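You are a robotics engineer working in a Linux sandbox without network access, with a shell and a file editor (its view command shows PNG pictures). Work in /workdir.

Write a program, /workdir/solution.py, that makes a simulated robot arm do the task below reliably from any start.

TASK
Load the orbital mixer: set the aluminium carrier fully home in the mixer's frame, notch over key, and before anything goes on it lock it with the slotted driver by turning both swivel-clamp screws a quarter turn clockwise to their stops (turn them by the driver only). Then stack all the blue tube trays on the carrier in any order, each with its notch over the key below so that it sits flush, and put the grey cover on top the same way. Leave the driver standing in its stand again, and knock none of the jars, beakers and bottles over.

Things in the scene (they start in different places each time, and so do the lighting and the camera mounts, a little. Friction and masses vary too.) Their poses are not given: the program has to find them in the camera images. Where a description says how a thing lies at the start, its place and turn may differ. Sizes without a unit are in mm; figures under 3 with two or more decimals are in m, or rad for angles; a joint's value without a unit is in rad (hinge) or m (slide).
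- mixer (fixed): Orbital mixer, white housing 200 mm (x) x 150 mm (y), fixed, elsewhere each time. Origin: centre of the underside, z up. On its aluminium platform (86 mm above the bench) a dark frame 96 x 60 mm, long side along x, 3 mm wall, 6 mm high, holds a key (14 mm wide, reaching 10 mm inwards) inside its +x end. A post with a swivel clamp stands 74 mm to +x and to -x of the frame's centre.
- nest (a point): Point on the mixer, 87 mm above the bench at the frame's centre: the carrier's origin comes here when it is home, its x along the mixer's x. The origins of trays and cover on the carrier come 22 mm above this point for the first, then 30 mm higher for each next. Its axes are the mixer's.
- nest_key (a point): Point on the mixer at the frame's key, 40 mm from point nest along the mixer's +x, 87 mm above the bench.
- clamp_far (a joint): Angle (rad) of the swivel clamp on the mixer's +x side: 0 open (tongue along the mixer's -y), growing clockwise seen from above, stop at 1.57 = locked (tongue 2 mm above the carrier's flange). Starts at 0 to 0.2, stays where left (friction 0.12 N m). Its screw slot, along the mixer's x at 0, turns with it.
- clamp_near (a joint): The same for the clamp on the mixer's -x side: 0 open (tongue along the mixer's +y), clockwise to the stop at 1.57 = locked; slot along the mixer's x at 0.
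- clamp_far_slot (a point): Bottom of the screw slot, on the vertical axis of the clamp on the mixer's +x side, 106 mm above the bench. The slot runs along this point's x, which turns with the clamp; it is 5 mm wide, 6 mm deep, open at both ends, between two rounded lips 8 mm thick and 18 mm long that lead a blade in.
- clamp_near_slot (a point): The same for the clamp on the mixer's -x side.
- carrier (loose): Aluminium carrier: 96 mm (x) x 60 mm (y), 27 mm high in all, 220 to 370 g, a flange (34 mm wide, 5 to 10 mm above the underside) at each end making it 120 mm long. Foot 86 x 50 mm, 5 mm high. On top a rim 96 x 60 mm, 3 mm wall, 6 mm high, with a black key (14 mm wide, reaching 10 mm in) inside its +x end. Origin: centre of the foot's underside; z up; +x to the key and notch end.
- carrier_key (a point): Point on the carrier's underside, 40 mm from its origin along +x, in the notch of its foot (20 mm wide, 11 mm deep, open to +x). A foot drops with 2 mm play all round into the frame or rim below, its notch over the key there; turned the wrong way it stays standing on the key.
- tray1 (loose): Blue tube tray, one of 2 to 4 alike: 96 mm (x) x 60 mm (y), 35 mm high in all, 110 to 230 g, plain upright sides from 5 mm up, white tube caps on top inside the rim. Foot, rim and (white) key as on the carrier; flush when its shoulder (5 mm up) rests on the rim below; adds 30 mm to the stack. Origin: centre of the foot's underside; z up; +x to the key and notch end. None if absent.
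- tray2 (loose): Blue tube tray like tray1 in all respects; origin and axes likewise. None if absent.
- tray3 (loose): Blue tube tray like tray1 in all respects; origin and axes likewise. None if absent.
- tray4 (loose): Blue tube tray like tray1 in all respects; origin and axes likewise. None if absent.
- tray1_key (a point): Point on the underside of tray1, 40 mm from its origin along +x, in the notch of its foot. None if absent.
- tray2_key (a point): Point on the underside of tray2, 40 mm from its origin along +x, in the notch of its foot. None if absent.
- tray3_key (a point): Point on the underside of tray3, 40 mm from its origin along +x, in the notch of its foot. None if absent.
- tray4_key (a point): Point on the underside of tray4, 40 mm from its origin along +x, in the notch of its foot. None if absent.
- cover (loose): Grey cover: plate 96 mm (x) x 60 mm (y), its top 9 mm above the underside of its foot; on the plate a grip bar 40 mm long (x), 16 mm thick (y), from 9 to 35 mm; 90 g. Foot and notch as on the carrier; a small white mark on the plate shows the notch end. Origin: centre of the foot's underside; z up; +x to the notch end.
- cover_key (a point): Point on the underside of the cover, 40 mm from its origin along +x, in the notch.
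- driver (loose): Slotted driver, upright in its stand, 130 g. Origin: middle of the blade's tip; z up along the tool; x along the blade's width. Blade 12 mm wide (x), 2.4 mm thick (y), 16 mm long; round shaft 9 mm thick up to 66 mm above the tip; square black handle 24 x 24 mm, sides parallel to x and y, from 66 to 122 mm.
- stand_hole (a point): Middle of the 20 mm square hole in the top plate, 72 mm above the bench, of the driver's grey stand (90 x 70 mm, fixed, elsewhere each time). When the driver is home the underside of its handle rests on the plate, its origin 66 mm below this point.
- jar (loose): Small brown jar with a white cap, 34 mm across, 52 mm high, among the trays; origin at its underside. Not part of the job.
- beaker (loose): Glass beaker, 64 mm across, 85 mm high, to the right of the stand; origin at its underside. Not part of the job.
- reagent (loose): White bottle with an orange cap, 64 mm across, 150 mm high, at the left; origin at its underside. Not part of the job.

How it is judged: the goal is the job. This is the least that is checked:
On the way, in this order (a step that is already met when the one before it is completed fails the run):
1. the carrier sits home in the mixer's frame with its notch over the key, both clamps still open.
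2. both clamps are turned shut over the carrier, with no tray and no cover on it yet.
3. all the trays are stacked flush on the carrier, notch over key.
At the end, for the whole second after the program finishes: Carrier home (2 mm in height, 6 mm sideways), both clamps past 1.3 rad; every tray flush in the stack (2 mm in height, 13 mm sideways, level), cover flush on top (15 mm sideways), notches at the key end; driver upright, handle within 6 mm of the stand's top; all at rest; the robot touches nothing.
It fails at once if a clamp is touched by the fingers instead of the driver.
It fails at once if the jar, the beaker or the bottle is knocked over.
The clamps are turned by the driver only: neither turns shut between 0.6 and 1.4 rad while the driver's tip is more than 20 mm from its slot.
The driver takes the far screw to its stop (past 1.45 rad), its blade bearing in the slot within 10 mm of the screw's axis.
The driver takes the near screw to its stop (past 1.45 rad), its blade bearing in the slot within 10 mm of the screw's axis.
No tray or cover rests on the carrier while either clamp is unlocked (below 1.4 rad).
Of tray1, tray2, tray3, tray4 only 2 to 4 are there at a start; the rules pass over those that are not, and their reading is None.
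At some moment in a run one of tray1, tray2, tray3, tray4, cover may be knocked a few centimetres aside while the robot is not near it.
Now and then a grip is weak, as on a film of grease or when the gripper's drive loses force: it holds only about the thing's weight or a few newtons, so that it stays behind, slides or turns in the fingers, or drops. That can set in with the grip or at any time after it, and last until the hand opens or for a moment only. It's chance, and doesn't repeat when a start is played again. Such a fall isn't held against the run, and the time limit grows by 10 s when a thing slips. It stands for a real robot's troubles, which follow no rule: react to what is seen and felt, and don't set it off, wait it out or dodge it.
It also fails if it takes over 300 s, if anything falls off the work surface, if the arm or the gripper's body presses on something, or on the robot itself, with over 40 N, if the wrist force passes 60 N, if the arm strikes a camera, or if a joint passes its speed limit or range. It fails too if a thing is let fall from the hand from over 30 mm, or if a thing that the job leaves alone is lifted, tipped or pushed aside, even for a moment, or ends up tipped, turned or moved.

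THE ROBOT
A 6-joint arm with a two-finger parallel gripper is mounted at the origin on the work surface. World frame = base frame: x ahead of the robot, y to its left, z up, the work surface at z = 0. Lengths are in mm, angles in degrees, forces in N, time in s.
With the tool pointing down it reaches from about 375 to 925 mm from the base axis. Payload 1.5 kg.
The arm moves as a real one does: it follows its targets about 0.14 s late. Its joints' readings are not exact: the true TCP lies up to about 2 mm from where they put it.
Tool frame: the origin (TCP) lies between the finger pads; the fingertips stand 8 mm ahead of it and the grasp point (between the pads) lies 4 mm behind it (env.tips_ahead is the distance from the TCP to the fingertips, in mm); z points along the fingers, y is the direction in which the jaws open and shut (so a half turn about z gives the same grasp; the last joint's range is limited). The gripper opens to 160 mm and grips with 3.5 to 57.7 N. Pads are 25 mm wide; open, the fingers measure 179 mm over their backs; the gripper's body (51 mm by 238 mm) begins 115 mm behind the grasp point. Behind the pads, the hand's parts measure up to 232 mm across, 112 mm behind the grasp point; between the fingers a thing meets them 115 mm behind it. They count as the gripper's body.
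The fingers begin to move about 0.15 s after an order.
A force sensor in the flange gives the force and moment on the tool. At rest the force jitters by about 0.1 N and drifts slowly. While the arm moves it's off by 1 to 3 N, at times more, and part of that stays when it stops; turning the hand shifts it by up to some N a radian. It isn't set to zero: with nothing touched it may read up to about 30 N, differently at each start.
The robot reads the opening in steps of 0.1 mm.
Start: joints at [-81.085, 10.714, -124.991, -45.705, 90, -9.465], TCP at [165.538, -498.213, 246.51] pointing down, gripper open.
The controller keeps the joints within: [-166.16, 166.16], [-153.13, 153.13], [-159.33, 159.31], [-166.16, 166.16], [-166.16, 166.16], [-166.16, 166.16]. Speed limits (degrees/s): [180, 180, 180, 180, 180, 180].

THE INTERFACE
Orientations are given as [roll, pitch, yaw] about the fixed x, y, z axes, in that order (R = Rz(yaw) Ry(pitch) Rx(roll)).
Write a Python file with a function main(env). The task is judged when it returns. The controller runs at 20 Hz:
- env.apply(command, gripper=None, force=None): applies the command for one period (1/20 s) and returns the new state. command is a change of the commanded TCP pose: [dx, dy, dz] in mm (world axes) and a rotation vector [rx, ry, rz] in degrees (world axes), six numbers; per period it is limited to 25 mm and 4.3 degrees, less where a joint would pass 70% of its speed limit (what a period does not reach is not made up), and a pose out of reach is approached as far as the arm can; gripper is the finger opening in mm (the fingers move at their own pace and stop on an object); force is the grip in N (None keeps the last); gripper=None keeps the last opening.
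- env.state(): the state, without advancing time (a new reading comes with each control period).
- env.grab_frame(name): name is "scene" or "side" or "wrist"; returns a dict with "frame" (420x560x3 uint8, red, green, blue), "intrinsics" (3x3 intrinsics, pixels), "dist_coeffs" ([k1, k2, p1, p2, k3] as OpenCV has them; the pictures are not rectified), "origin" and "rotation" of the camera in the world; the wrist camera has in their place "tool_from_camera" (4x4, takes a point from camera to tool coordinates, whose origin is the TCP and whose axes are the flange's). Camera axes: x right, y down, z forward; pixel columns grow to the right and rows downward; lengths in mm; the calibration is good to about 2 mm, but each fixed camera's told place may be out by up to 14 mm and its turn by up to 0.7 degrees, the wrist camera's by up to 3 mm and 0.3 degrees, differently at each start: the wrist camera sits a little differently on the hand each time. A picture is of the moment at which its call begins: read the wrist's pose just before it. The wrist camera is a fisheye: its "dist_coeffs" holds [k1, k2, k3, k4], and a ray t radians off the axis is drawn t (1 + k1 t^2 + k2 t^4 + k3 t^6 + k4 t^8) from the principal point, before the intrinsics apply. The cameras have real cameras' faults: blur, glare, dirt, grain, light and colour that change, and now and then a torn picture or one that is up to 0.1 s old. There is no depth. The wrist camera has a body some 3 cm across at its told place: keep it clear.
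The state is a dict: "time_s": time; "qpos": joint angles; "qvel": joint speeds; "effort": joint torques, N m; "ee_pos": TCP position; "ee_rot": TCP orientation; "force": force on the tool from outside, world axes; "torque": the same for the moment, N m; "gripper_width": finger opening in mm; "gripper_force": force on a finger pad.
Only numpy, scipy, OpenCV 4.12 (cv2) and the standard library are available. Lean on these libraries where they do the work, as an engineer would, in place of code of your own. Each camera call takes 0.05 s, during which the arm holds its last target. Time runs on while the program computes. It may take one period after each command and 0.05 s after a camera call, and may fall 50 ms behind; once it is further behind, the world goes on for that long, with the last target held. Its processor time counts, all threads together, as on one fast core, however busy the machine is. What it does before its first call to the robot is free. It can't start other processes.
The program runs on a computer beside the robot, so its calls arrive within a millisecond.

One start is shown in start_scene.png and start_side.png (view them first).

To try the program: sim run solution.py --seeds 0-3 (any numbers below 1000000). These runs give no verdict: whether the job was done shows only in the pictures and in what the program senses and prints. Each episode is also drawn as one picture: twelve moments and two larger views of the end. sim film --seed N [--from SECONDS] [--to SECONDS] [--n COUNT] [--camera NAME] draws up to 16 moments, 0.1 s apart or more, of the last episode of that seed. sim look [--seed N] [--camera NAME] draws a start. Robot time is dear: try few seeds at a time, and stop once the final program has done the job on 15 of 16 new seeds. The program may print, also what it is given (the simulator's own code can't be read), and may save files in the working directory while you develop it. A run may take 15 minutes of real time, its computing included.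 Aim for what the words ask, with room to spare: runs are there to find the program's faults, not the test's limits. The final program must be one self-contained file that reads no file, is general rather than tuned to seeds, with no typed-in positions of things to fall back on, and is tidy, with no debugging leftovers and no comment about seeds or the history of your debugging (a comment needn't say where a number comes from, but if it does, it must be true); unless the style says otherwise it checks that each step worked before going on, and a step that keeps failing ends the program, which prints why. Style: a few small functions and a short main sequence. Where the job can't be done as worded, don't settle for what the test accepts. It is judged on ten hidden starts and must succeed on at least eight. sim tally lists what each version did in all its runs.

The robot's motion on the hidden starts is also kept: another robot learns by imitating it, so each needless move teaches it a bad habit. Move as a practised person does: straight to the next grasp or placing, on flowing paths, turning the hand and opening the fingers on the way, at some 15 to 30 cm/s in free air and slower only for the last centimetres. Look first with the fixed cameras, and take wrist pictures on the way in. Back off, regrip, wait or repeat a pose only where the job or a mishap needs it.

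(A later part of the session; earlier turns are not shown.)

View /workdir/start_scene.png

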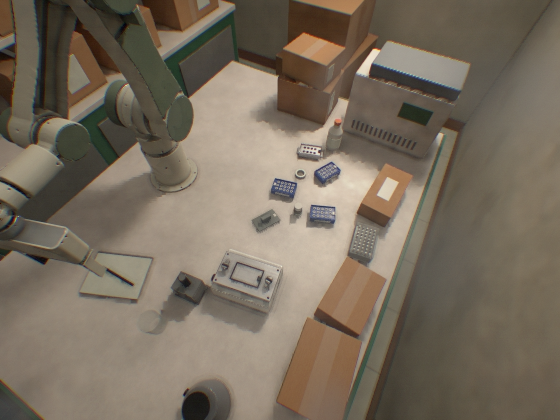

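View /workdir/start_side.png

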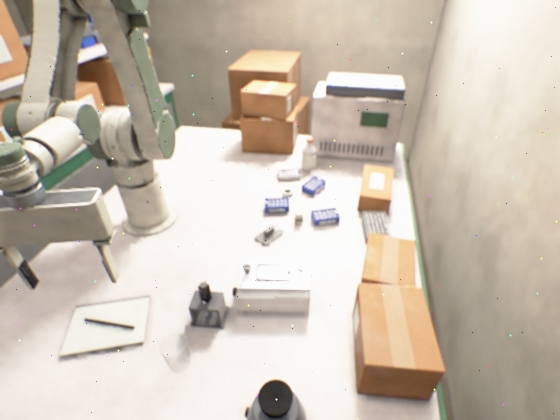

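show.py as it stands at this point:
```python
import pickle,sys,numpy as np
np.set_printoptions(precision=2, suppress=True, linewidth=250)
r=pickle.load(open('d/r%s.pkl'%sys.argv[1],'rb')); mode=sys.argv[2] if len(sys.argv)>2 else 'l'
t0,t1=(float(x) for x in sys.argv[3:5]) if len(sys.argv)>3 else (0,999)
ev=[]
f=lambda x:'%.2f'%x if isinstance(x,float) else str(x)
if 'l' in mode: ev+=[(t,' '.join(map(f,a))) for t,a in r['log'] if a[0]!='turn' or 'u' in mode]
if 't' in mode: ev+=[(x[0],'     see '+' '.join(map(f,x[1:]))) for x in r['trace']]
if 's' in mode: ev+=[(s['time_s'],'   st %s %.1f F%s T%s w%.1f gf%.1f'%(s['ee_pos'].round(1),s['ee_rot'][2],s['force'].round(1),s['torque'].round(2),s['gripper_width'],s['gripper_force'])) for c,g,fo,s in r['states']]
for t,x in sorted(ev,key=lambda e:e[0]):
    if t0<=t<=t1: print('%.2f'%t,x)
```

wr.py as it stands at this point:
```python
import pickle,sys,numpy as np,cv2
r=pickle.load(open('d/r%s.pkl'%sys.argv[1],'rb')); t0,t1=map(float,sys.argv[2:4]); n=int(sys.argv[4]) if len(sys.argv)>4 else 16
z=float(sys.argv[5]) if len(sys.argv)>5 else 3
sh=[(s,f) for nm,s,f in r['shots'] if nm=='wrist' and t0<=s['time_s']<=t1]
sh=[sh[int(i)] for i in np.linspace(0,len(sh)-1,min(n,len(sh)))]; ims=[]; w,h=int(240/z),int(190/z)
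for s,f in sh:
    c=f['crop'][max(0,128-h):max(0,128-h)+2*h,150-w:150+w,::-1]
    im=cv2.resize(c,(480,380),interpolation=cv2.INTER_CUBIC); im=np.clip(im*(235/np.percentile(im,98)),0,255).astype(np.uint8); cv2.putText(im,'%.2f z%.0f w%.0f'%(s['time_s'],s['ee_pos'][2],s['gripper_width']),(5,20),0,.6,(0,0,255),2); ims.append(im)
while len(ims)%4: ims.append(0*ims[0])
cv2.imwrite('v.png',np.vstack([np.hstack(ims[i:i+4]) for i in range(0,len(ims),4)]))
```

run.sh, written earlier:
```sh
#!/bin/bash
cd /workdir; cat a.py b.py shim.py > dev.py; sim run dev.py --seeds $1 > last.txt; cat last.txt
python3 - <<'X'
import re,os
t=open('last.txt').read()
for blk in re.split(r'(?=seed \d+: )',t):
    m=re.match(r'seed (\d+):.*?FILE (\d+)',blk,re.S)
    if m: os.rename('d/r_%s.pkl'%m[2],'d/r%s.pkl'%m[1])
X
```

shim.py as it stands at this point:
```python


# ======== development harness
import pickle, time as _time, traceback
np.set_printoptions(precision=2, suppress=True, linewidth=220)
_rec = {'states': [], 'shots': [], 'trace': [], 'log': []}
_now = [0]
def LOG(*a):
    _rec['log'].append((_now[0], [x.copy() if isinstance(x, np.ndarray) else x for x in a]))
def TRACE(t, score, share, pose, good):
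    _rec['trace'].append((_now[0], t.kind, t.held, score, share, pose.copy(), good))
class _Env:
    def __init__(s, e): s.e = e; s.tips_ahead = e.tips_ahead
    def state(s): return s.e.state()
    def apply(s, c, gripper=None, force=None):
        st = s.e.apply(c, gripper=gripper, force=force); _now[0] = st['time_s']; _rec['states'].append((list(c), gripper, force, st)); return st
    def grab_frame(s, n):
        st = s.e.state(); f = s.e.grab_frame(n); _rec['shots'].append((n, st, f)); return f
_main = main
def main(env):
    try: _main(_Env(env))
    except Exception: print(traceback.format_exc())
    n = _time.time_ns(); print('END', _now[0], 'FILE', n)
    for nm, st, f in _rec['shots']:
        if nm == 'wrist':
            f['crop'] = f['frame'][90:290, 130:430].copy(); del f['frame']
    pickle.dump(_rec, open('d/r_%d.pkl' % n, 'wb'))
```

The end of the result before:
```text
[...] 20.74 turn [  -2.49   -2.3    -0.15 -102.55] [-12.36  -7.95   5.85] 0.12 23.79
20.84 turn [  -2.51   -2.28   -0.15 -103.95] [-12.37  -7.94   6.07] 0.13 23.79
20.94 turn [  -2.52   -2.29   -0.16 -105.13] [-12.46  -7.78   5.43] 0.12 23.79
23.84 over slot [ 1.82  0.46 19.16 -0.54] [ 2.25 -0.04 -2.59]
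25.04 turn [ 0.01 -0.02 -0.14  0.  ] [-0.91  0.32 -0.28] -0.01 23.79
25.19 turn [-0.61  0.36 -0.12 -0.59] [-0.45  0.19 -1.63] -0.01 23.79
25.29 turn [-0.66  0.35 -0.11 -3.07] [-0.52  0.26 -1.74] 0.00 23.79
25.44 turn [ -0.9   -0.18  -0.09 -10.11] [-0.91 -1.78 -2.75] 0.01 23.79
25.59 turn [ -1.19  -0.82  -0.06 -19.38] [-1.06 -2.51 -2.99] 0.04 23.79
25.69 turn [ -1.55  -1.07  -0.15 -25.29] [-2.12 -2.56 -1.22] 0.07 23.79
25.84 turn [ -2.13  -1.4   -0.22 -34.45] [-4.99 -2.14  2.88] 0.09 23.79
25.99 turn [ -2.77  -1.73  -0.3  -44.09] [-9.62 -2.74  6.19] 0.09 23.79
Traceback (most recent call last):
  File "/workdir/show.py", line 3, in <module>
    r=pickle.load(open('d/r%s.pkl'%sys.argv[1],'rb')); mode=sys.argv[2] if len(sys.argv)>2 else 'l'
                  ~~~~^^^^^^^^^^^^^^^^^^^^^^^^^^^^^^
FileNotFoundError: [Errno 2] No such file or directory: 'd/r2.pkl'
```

```bash
cd /workdir; python3 show.py 3 t 0 19 | grep stand; python3 show.py 4 t 0 17 | grep -E "stand|carrier F"; python3 show.py 3 st 64 66;  python3 wr.py 3 2.5 19 40 2.5; cp v.png v0.png; python3 wr.py 3 64 67 12 3
```

View /workdir/v0.png

View /workdir/v.png

View /workdir/pics/film_35_2.png

View /workdir/pics/film_35_1.png

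```text
3.63      see stand False 0.3375014 0.29 [ 513.83 -315.13   -0.65 -176.6 ] False
3.91      see stand False 0.39070943 0.39 [ 471.98 -309.07   -5.92  -12.93] False
4.17      see stand False 0.34074754 0.41 [ 474.75 -333.68   17.51  -88.63] True
13.28      see stand False 0.45088947 0.69 [ 467.93 -365.9    -2.89  -97.6 ] True
13.47      see stand False 0.3632385 0.47 [ 444.89 -359.4    -2.85  -99.92] True
13.68      see stand False 0.3425817 0.42 [ 448.32 -353.88    2.01  -97.5 ] True
13.88      see stand False 0.351971 0.50 [ 454.37 -356.52   17.39  -94.82] True
14.07      see stand False 0.3364091 0.45 [ 468.5  -353.78   -8.    -91.66] True
14.28      see stand False 0.3233053 0.50 [ 451.14 -358.75    7.69   81.54] True
14.47      see stand False 0.36071503 0.45 [ 468.53 -362.77    9.33   79.13] True
14.68      see stand False 0.42737624 0.43 [ 467.33 -364.77   -1.52   79.85] True
14.88      see stand False 0.38673717 0.44 [ 442.95 -361.36   -9.91   82.19] True
15.07      see stand False 0.39364326 0.42 [ 468.19 -365.03   -1.76   78.23] True
15.28      see stand False 0.41563162 0.50 [ 468.51 -365.03   -0.68   79.28] True
15.47      see stand False 0.4219603 0.46 [ 468.72 -365.44    2.58   79.8 ] True
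15.68      see stand False 0.39978725 0.50 [ 468.76 -365.62    2.68   81.09] True
15.88      see stand False 0.42522293 0.55 [ 467.81 -364.62    0.23   79.73] True
16.07      see stand False 0.36707819 0.48 [ 469.54 -364.66    9.45   78.01] True
16.27      see stand False 0.3842067 0.46 [ 470.15 -363.11    8.72   79.91] True
16.48      see stand False 0.35614488 0.43 [ 470.38 -362.57    7.62   82.41] True
16.68      see stand False 0.33075494 0.33 [ 469.27 -359.59   -0.67   81.72] False
16.88      see stand False 0.334606 0.42 [ 440.77 -403.74   -0.43   80.6 ] True
17.07      see stand False 0.35931447 0.42 [ 469.05 -353.52  -11.16   78.8 ] True
17.27      see stand False 0.37962875 0.38 [ 469.12 -353.41   -9.03   81.88] False
17.48      see stand False 0.34523404 0.34 [ 445.57 -351.68   -7.87   84.33] False
17.68      see stand False 0.45102194 0.36 [ 461.74 -344.38    3.25 -185.52] False
17.93      see stand False 0.42806667 0.49 [ 456.45 -389.36    2.08 -185.29] True
18.19      see stand False 0.3754475 0.39 [ 444.88 -394.76    0.22   82.87] False
18.39      see stand False 0.3319046 0.44 [ 443.44 -376.21   -3.3    79.24] True
18.59      see stand False 0.32218596 0.43 [ 442.22 -378.67   -7.95   79.85] True
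18.79      see stand False 0.29464388 0.46 [ 432.91 -414.26   -0.66   70.06] False
18.99      see stand False 0.31380603 0.23 [ 463.03 -370.28   -0.24   71.71] False
3.50      see stand False 0.69611293 0.85 [ 388.7  -440.5    11.55   -6.88] True
3.76      see stand False 0.6224819 0.79 [ 392.95 -439.12   -0.92   -6.51] True
3.96      see stand False 0.7452914 0.85 [ 394.41 -439.06   -1.2    -6.53] True
4.16      see stand False 0.7130189 0.80 [ 395.36 -439.06    2.02   -6.47] True
6.96      see carrier False 0.9134456 0.77 [474.29 376.16   1.15 -34.69] True
7.16      see carrier False 0.9551962 0.91 [474.16 376.07   0.19 -34.62] True
7.36      see carrier False 0.93184745 0.91 [480.25 375.22  -2.54 -33.84] True
7.56      see carrier False 0.94994116 0.87 [475.38 375.24   4.58 -34.54] True
7.76      see carrier False 0.9514183 0.90 [474.78 375.7    1.83 -34.29] True
13.26      see carrier False 0.9777727 0.93 [ 555.54 -286.34   83.34  167.29] True
14.86      see stand False 0.7463737 0.85 [ 393.57 -439.95   -1.72   -7.55] True
15.06      see stand False 0.65486526 0.77 [ 395.77 -439.38    2.65   -7.9 ] True
16.46      see carrier False 0.91129726 0.86 [ 581.45 -290.26   86.04  347.39] True
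16.66      see carrier False 0.9037949 0.90 [ 581.67 -289.78   85.73  347.22] True
16.86      see carrier False 0.92596316 0.90 [ 580.88 -291.2    88.38  347.66] True
64.01    st [484.4 139.7  26.1] 1.6 F[ 1.   0.2 -0.3] T[ 0.01 -0.01  0.  ] w76.0 gf0.0
64.06    st [484.2 139.7  22.2] 1.6 F[ 1.3 -0.7 -0.2] T[ 0.   -0.01  0.  ] w76.0 gf0.0
64.11    st [484.3 139.7  19.8] 1.5 F[ 1.5 -0.7 -0.2] T[ 0.01 -0.    0.01] w76.0 gf0.0
64.16    st [484.6 139.7  18.7] 1.5 F[ 1.9 -0.   0.4] T[ 0.02 -0.01  0.01] w76.0 gf0.0
64.21    st [485.  139.7  18.4] 1.5 F[ 1.6 -0.   0.3] T[ 0.   -0.01  0.  ] w76.0 gf0.0
64.26    st [485.4 139.7  18.6] 1.5 F[1.3 0.2 0.3] T[ 0.01 -0.02  0.  ] w76.0 gf0.0
64.31    st [485.7 139.7  18.9] 1.5 F[1.5 0.1 0.4] T[ 0.01 -0.01  0.01] w76.0 gf0.0
64.36    st [485.8 139.7  18.9] 1.5 F[1.5 0.3 0.5] T[ 0.   -0.01 -0.  ] w71.6 gf0.0
64.41    st [485.7 139.6  18.9] 1.5 F[1.  0.  0.4] T[ 0.   -0.01  0.01] w63.4 gf0.0
64.46    st [485.8 139.6  18.9] 1.5 F[1.  0.3 0.9] T[-0.    0.04  0.01] w59.9 gf22.0
64.51    st [485.8 139.6  18.9] 1.5 F[0.1 0.1 2.5] T[-0.02  0.26  0.02] w59.9 gf22.0
64.56    st [485.8 139.6  18.9] 1.5 F[-0.1  0.2  3.5] T[-0.04  0.33  0.01] w59.9 gf22.0
64.61      see tray True 0.8409194 0.75 [  -0.58    0.06  -19.41 -180.11] True
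64.61      see tray False 0.32667863 0.30 [ 573.11 -271.23  139.06    2.2 ] False
64.61    st [485.9 139.6  18.9] 1.5 F[-0.4  0.3  4.2] T[-0.04  0.35  0.01] w59.9 gf22.0
64.71    st [485.6 139.5  18.9] 1.5 F[ 1.1  0.6 -1.2] T[ 0.01 -0.05  0.  ] w59.9 gf9.8
64.76    st [484.9 139.4  19.4] 1.5 F[ 1.3  0.6 -2.1] T[ 0.04 -0.09  0.  ] w59.9 gf9.5
64.81      see tray True 0.832278 0.72 [   0.45    0.05  -22.51 -180.54] True
64.81      see tray False 0.30938157 0.29 [ 580.06 -216.44  140.32  186.35] False
64.81    st [483.9 139.2  21.8] 1.5 F[ 0.4  0.1 -3.4] T[ 0.06 -0.    0.01] w59.9 gf9.4
64.91    st [483.9 139.1  36.1] 1.5 F[-0.2 -0.6  0.2] T[-0.11  0.12 -0.01] w59.9 gf9.4
64.96    st [485.3 140.1  44.4] 1.5 F[ 3.1  4.2 -0.9] T[ 0.45 -0.18  0.  ] w51.5 gf0.0
65.01      see tray True 0.45388535 0.54 [   3.23   -0.47  -43.28 -180.69] False
65.01    st [483.4 138.6  53.5] 1.3 F[-0.2  1.9 -3.3] T[0.05 0.18 0.01] w31.2 gf0.0
65.11    st [489.4 138.9  76.2] 1.0 F[1.3 0.3 4. ] T[ 0.04 -0.15  0.01] w4.4 gf0.0
65.16    st [488.9 138.4  78.9] 0.9 F[ 0.8 -0.3  2.4] T[-0.04 -0.01  0.  ] w1.5 gf0.0
65.21      see tray True 0.4367777 0.36 [   9.09   -4.99  -16.45 -178.09] False
65.21    st [487.1 138.2  78.1] 0.8 F[0.8 0.2 0.2] T[0.01 0.01 0.  ] w0.5 gf0.0
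65.31    st [485.2 137.7  76. ] 0.8 F[ 1.   0.4 -0.2] T[-0.    0.01 -0.  ] w0.5 gf0.0
65.36    st [485.1 137.7  75.7] 0.8 F[1.2 0.5 0.1] T[ 0.02 -0.03  0.01] w0.5 gf0.0
65.41      see tray True 0.4625904 0.40 [   8.97   -4.51  -14.41 -177.71] False
65.41    st [484.8 137.6  75.4] 0.8 F[1.1 0.2 0.1] T[-0.01 -0.    0.01] w0.5 gf0.0
65.51    st [484.9 137.7  75.5] 0.8 F[1.1 0.2 0.3] T[ 0.01 -0.01  0.  ] w0.5 gf0.0
65.56    st [484.9 137.7  75.4] 0.8 F[ 1.3  0.2 -0.1] T[-0.   -0.01  0.  ] w0.5 gf0.0
65.61      see tray True 0.46037018 0.40 [   8.92   -4.59  -14.6  -177.75] False
65.61    st [484.8 137.7  75.4] 0.8 F[1.3 0.5 0.2] T[ 0.01 -0.01  0.  ] w0.5 gf0.0
65.71    st [484.9 137.7  75.4] 0.8 F[1.5 0.2 0.1] T[-0.   -0.01  0.  ] w0.5 gf0.0
65.76    st [484.9 137.7  75.6] 0.8 F[ 1.4  0.3 -0. ] T[ 0.01 -0.01  0.  ] w0.5 gf0.0
65.81      see tray True 0.44963998 0.39 [   8.43   -4.68  -16.13 -177.8 ] False
65.81    st [485.1 137.7  75.8] 0.8 F[1.5 0.3 0.2] T[ 0.01 -0.02  0.01] w0.5 gf0.0
65.91    st [485.2 137.7  76.1] 0.8 F[1.4 0.3 0.3] T[ 0.02 -0.01  0.  ] w0.5 gf0.0
65.96    st [485.3 137.7  76.2] 0.8 F[ 1.4  0.3 -0.1] T[ 0.01 -0.02  0.01] w0.5 gf0.0
```

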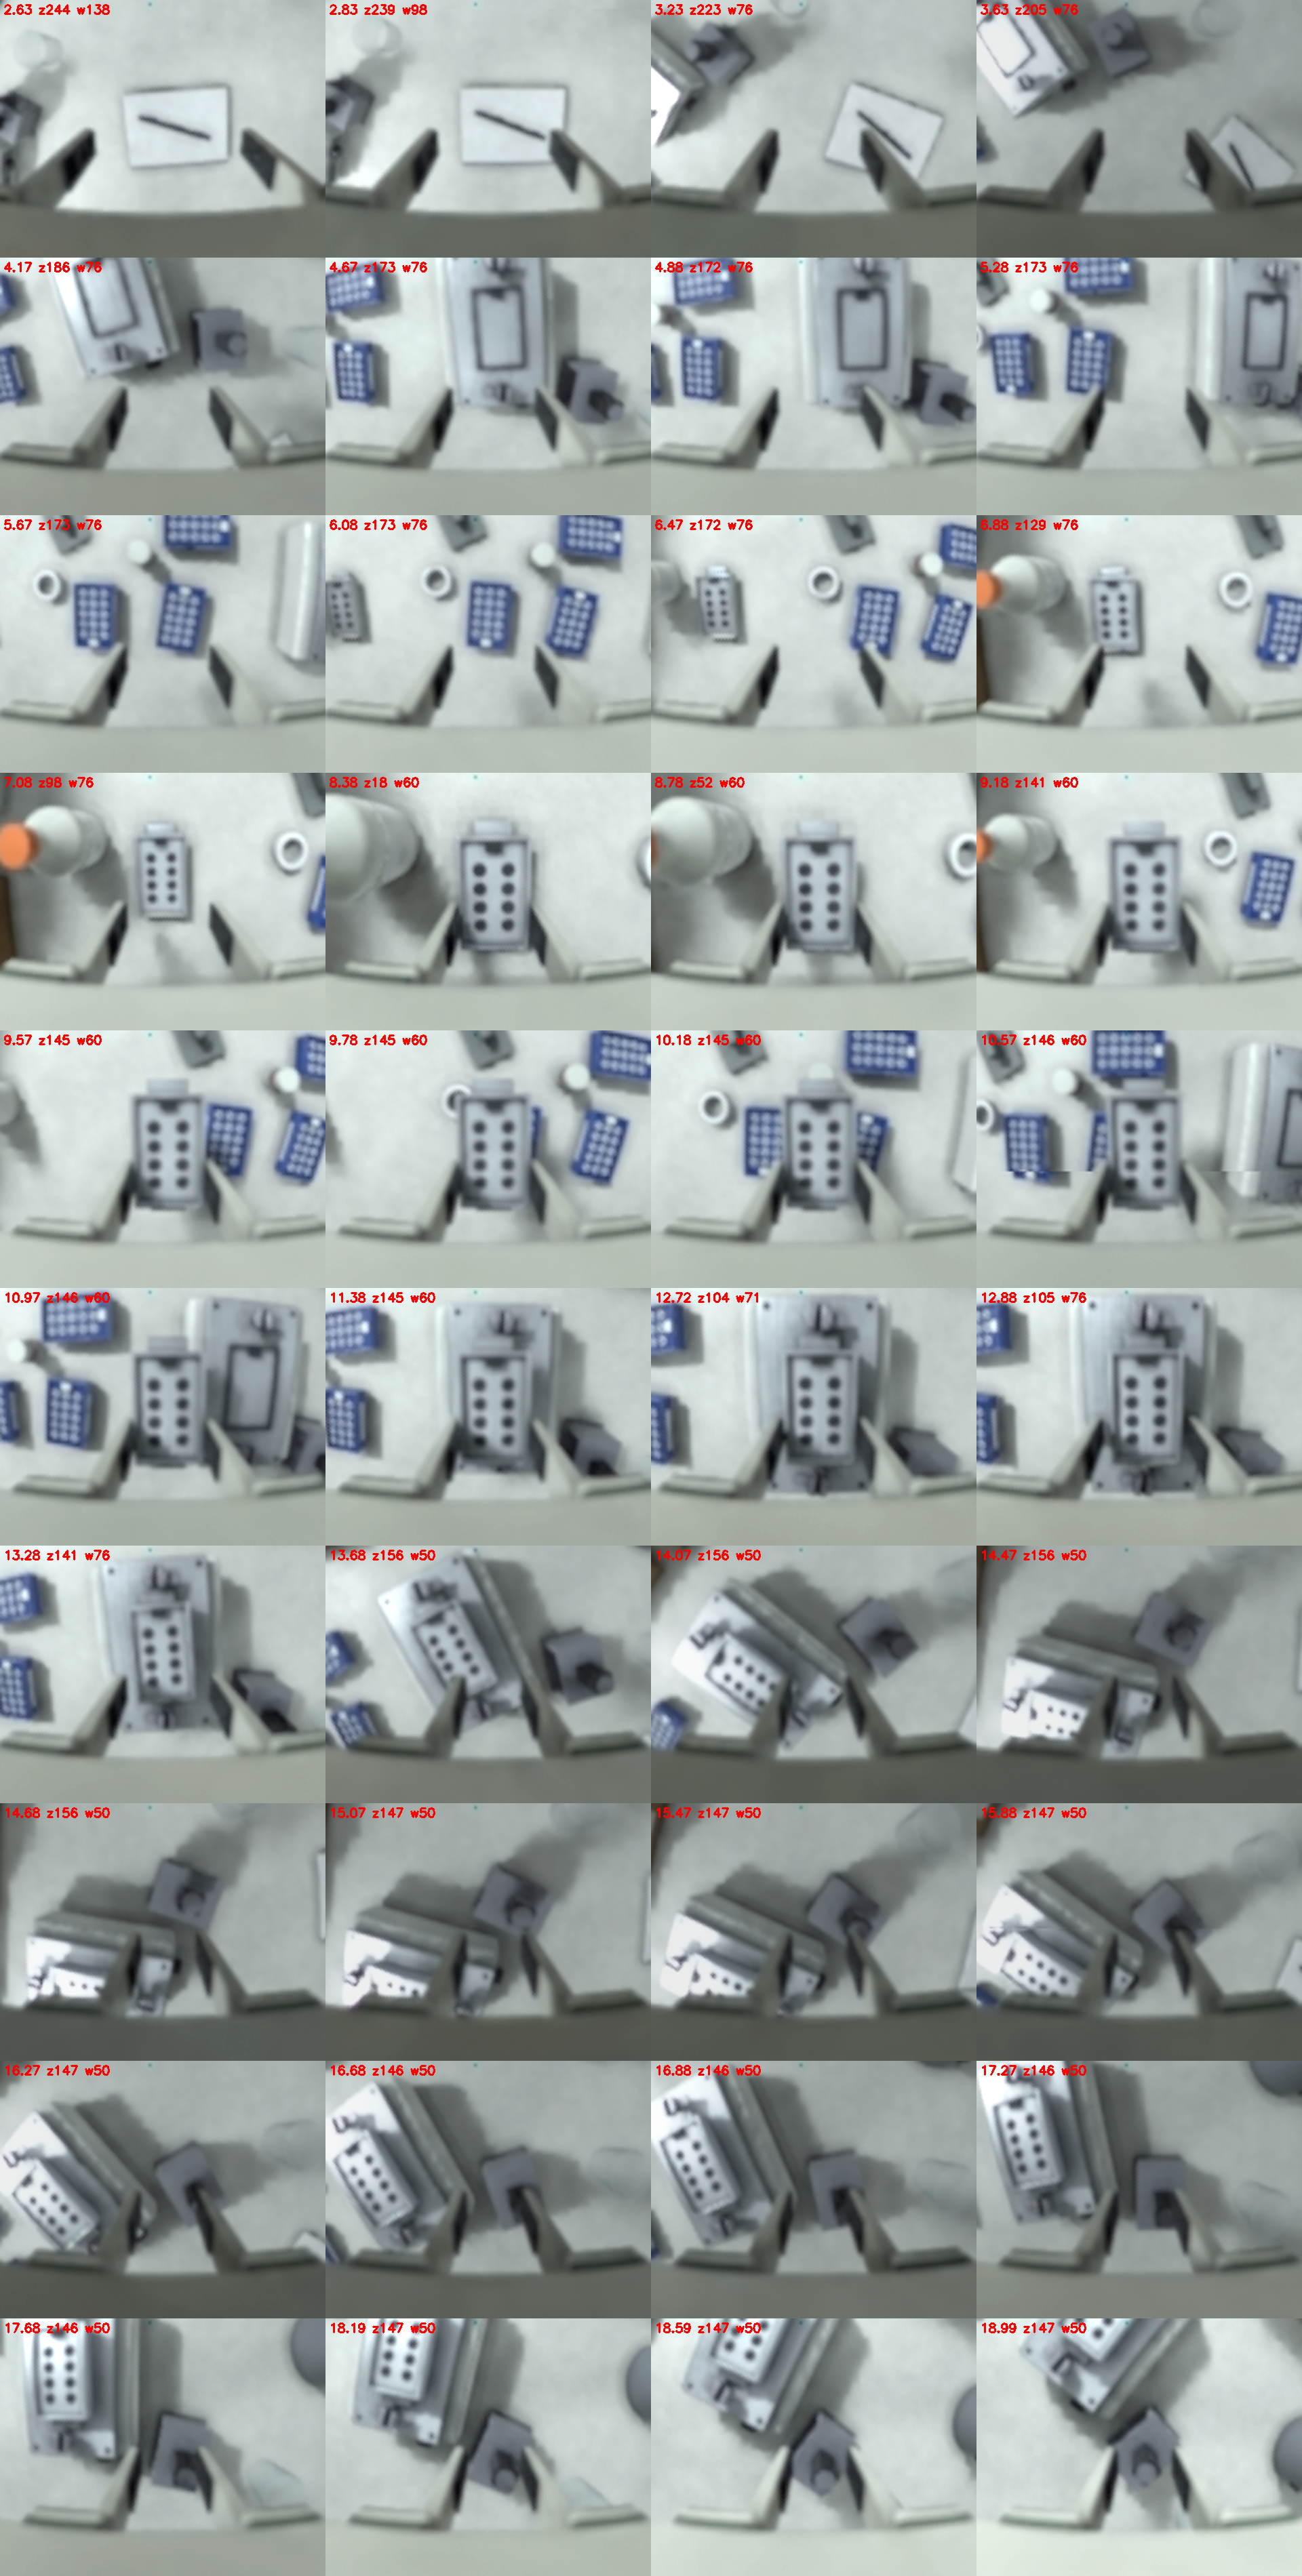

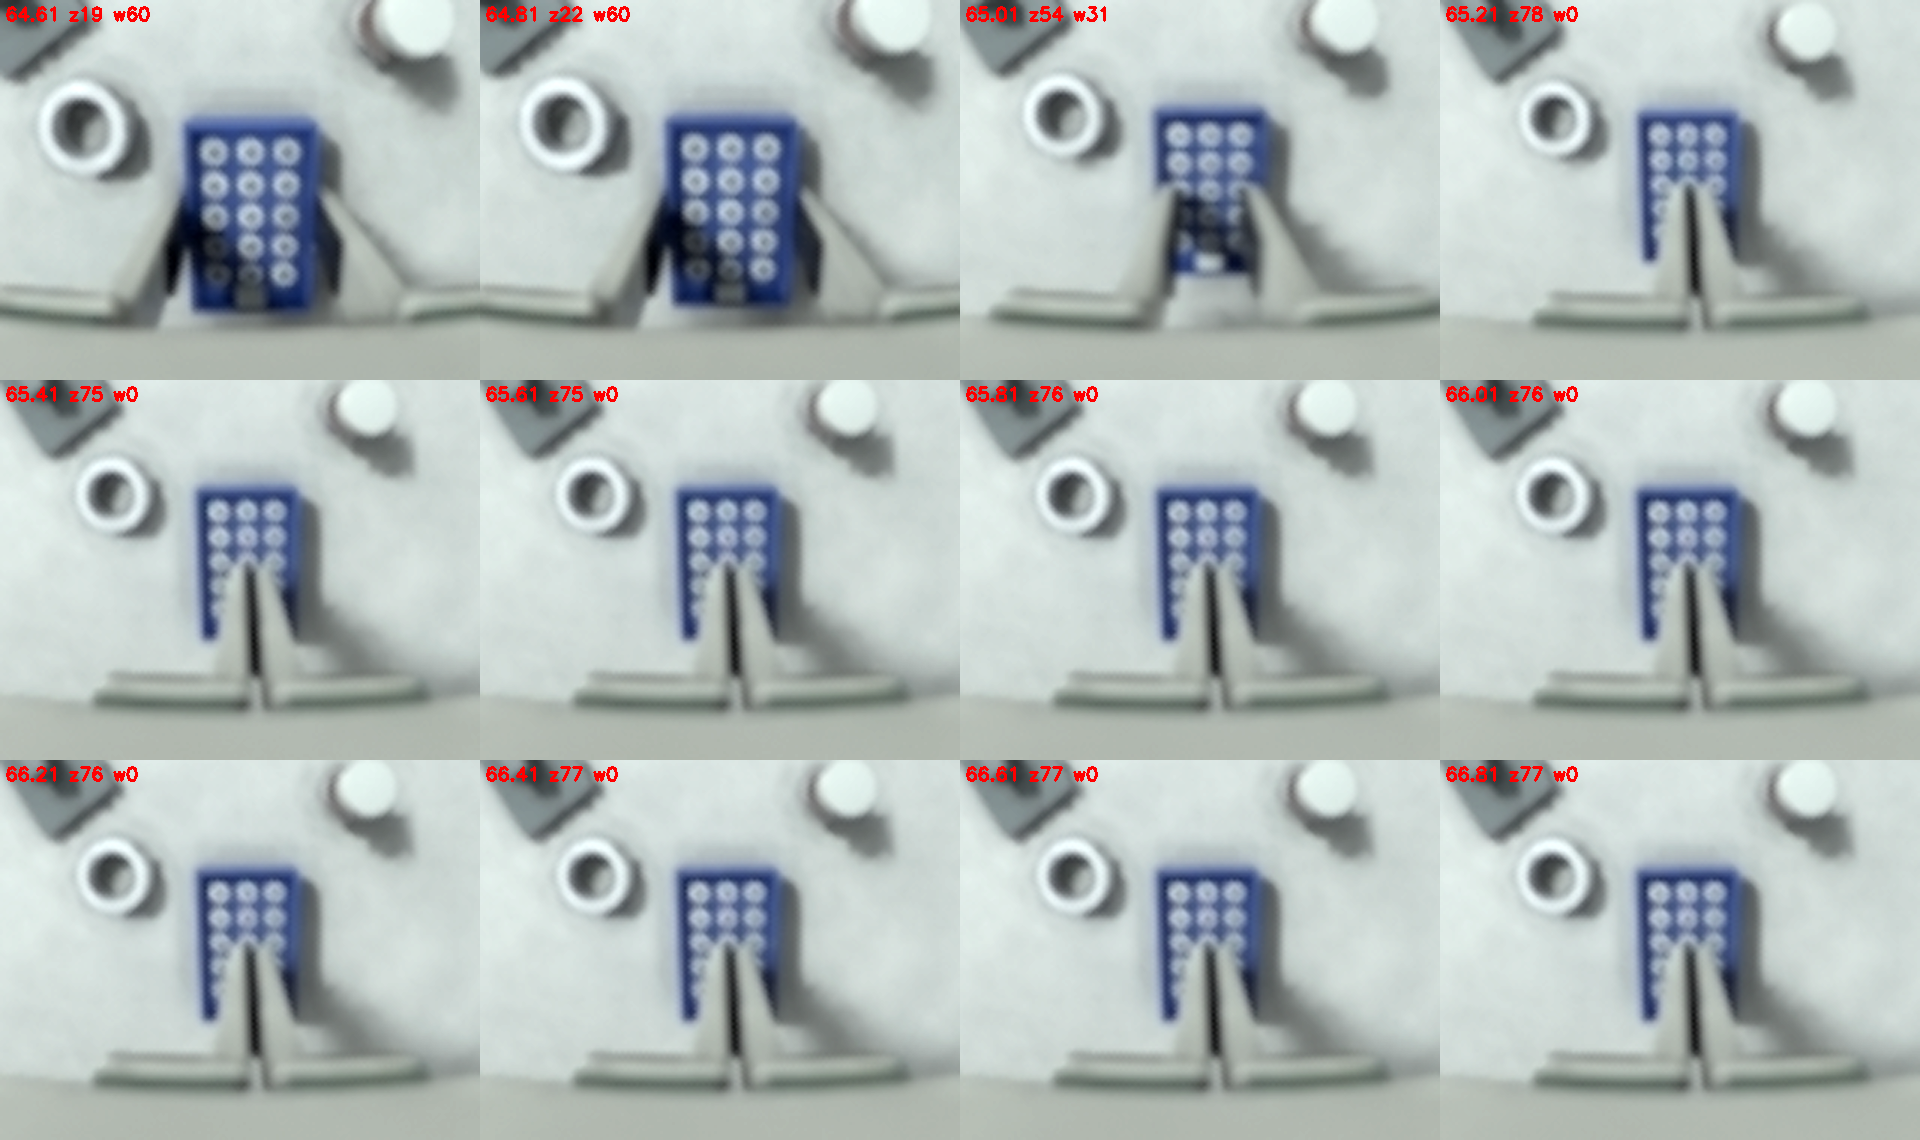

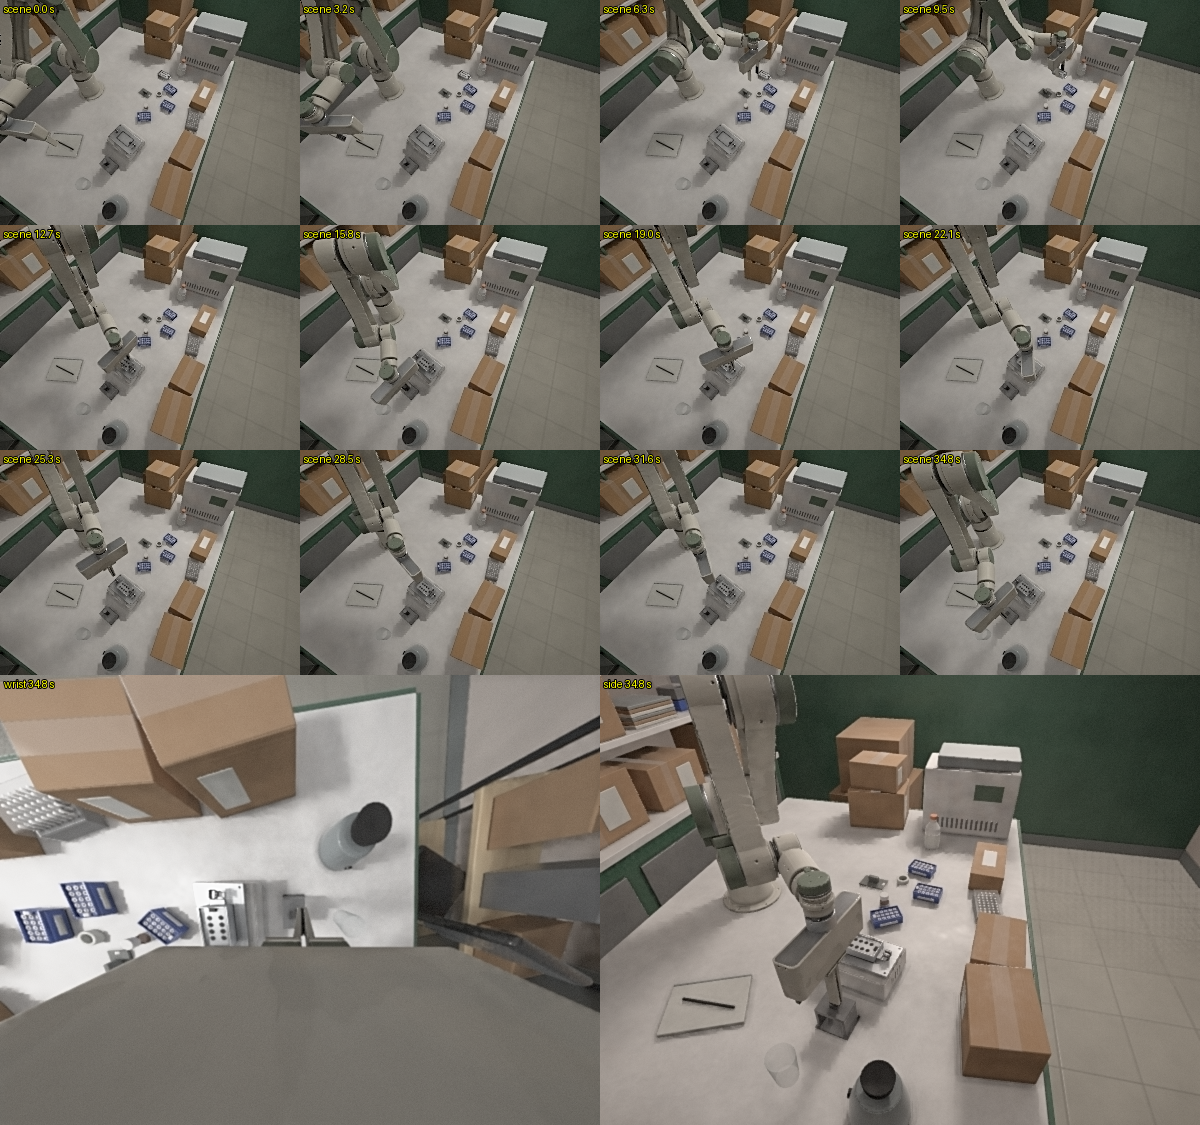

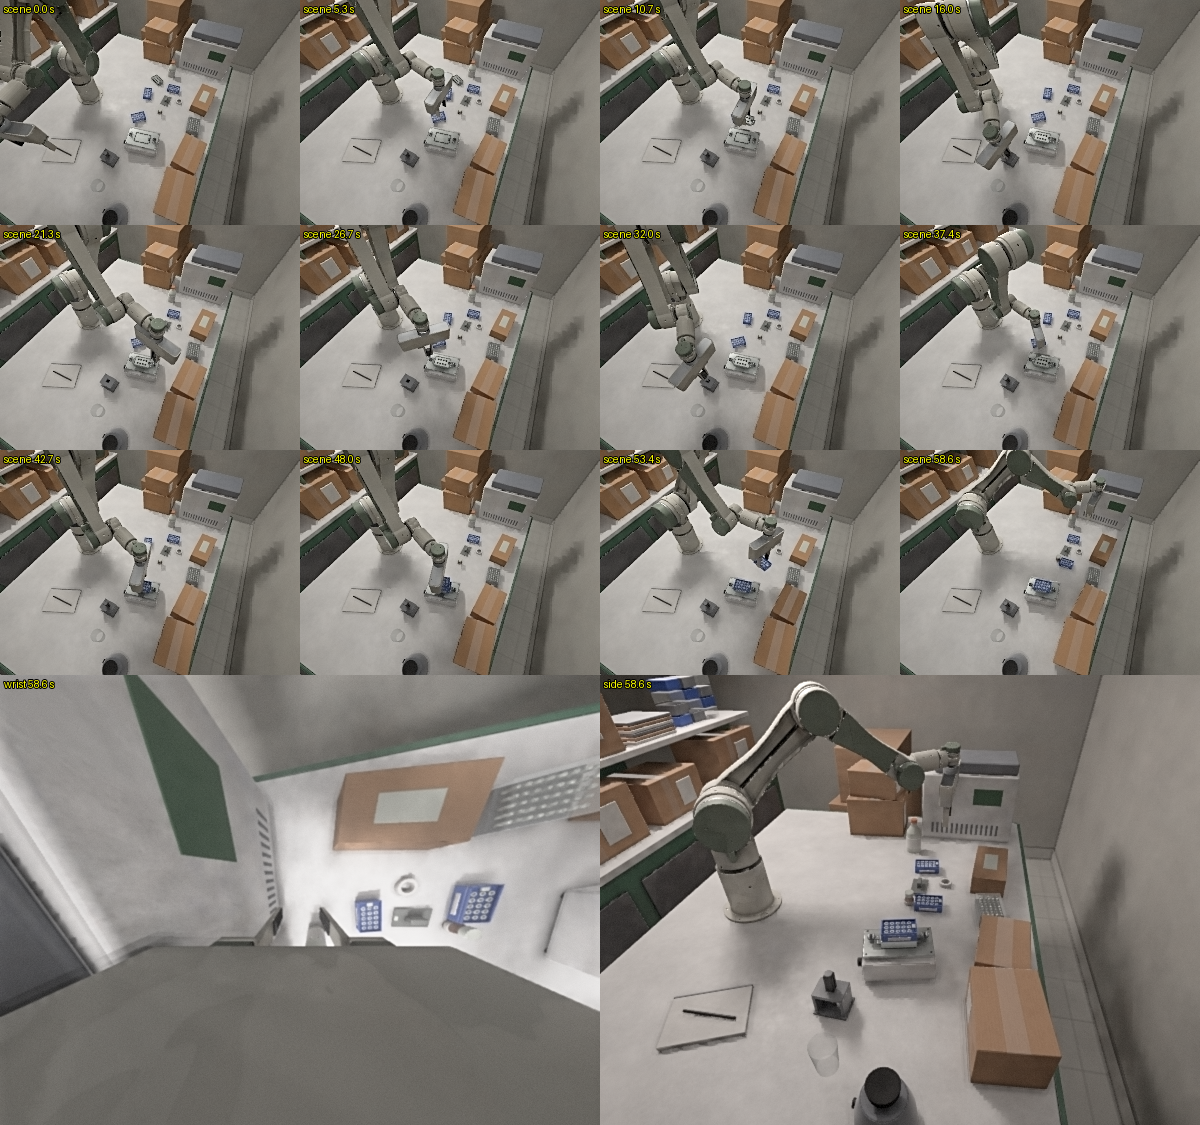

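```bash
cd /workdir; python3 - <<'E'
s=open('shim.py').read()
s=s.replace("    except Exception: print(traceback.format_exc())\n","    except BaseException: print(traceback.format_exc()[-900:])\n")
open('shim.py','w').write(s)
E
cat > exp.py <<'E'

def main(env):
    robot = Robot(env)
    robot.things = survey(env)
    nest, carrier, cover, stand = (next(t for t in robot.things if t.kind == k) for k in ("nest", "carrier", "cover", "stand"))
    LOG([(t.kind, t.pose) for t in robot.things])
    class Dummy:
        held=False; sightings=()
        def sight(s,p,m): return False
    D=Dummy()
    robot.opening = 76
    robot.move(compose(nest.pose, np.array([-60, 0, 85, 0])))
    while np.linalg.norm(robot.left()[:3]) > 60: robot.tick(nest)
    robot.move(np.r_[carrier.pose[:2], 172, wrap(2*carrier.pose[3])/2])
    while np.linalg.norm(robot.left()[:3]) > 130: robot.tick(nest)
    robot.move(robot.goal-up(100)); robot.finish(D)
    robot.move(robot.goal+up(90)); robot.move(nest.pose+up(75),delay=.3); robot.finish(nest)
    robot.opening=50
    robot.move(np.r_[stand.pose[:2],155,0]); robot.finish(D); robot.look(D)
    LOG('mount',robot.mount,nest.pose)
E
cat a.py b.py exp.py shim.py > dev.py; sed -n '3,$p' run.sh > ren.sh; sim run dev.py --seeds 0,2,3,6,12,14,16,17,19,21,22,23 > last.txt; grep -c END last.txt; bash ren.sh; grep -A3 Trace last.txt | head
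```

```text
12
```

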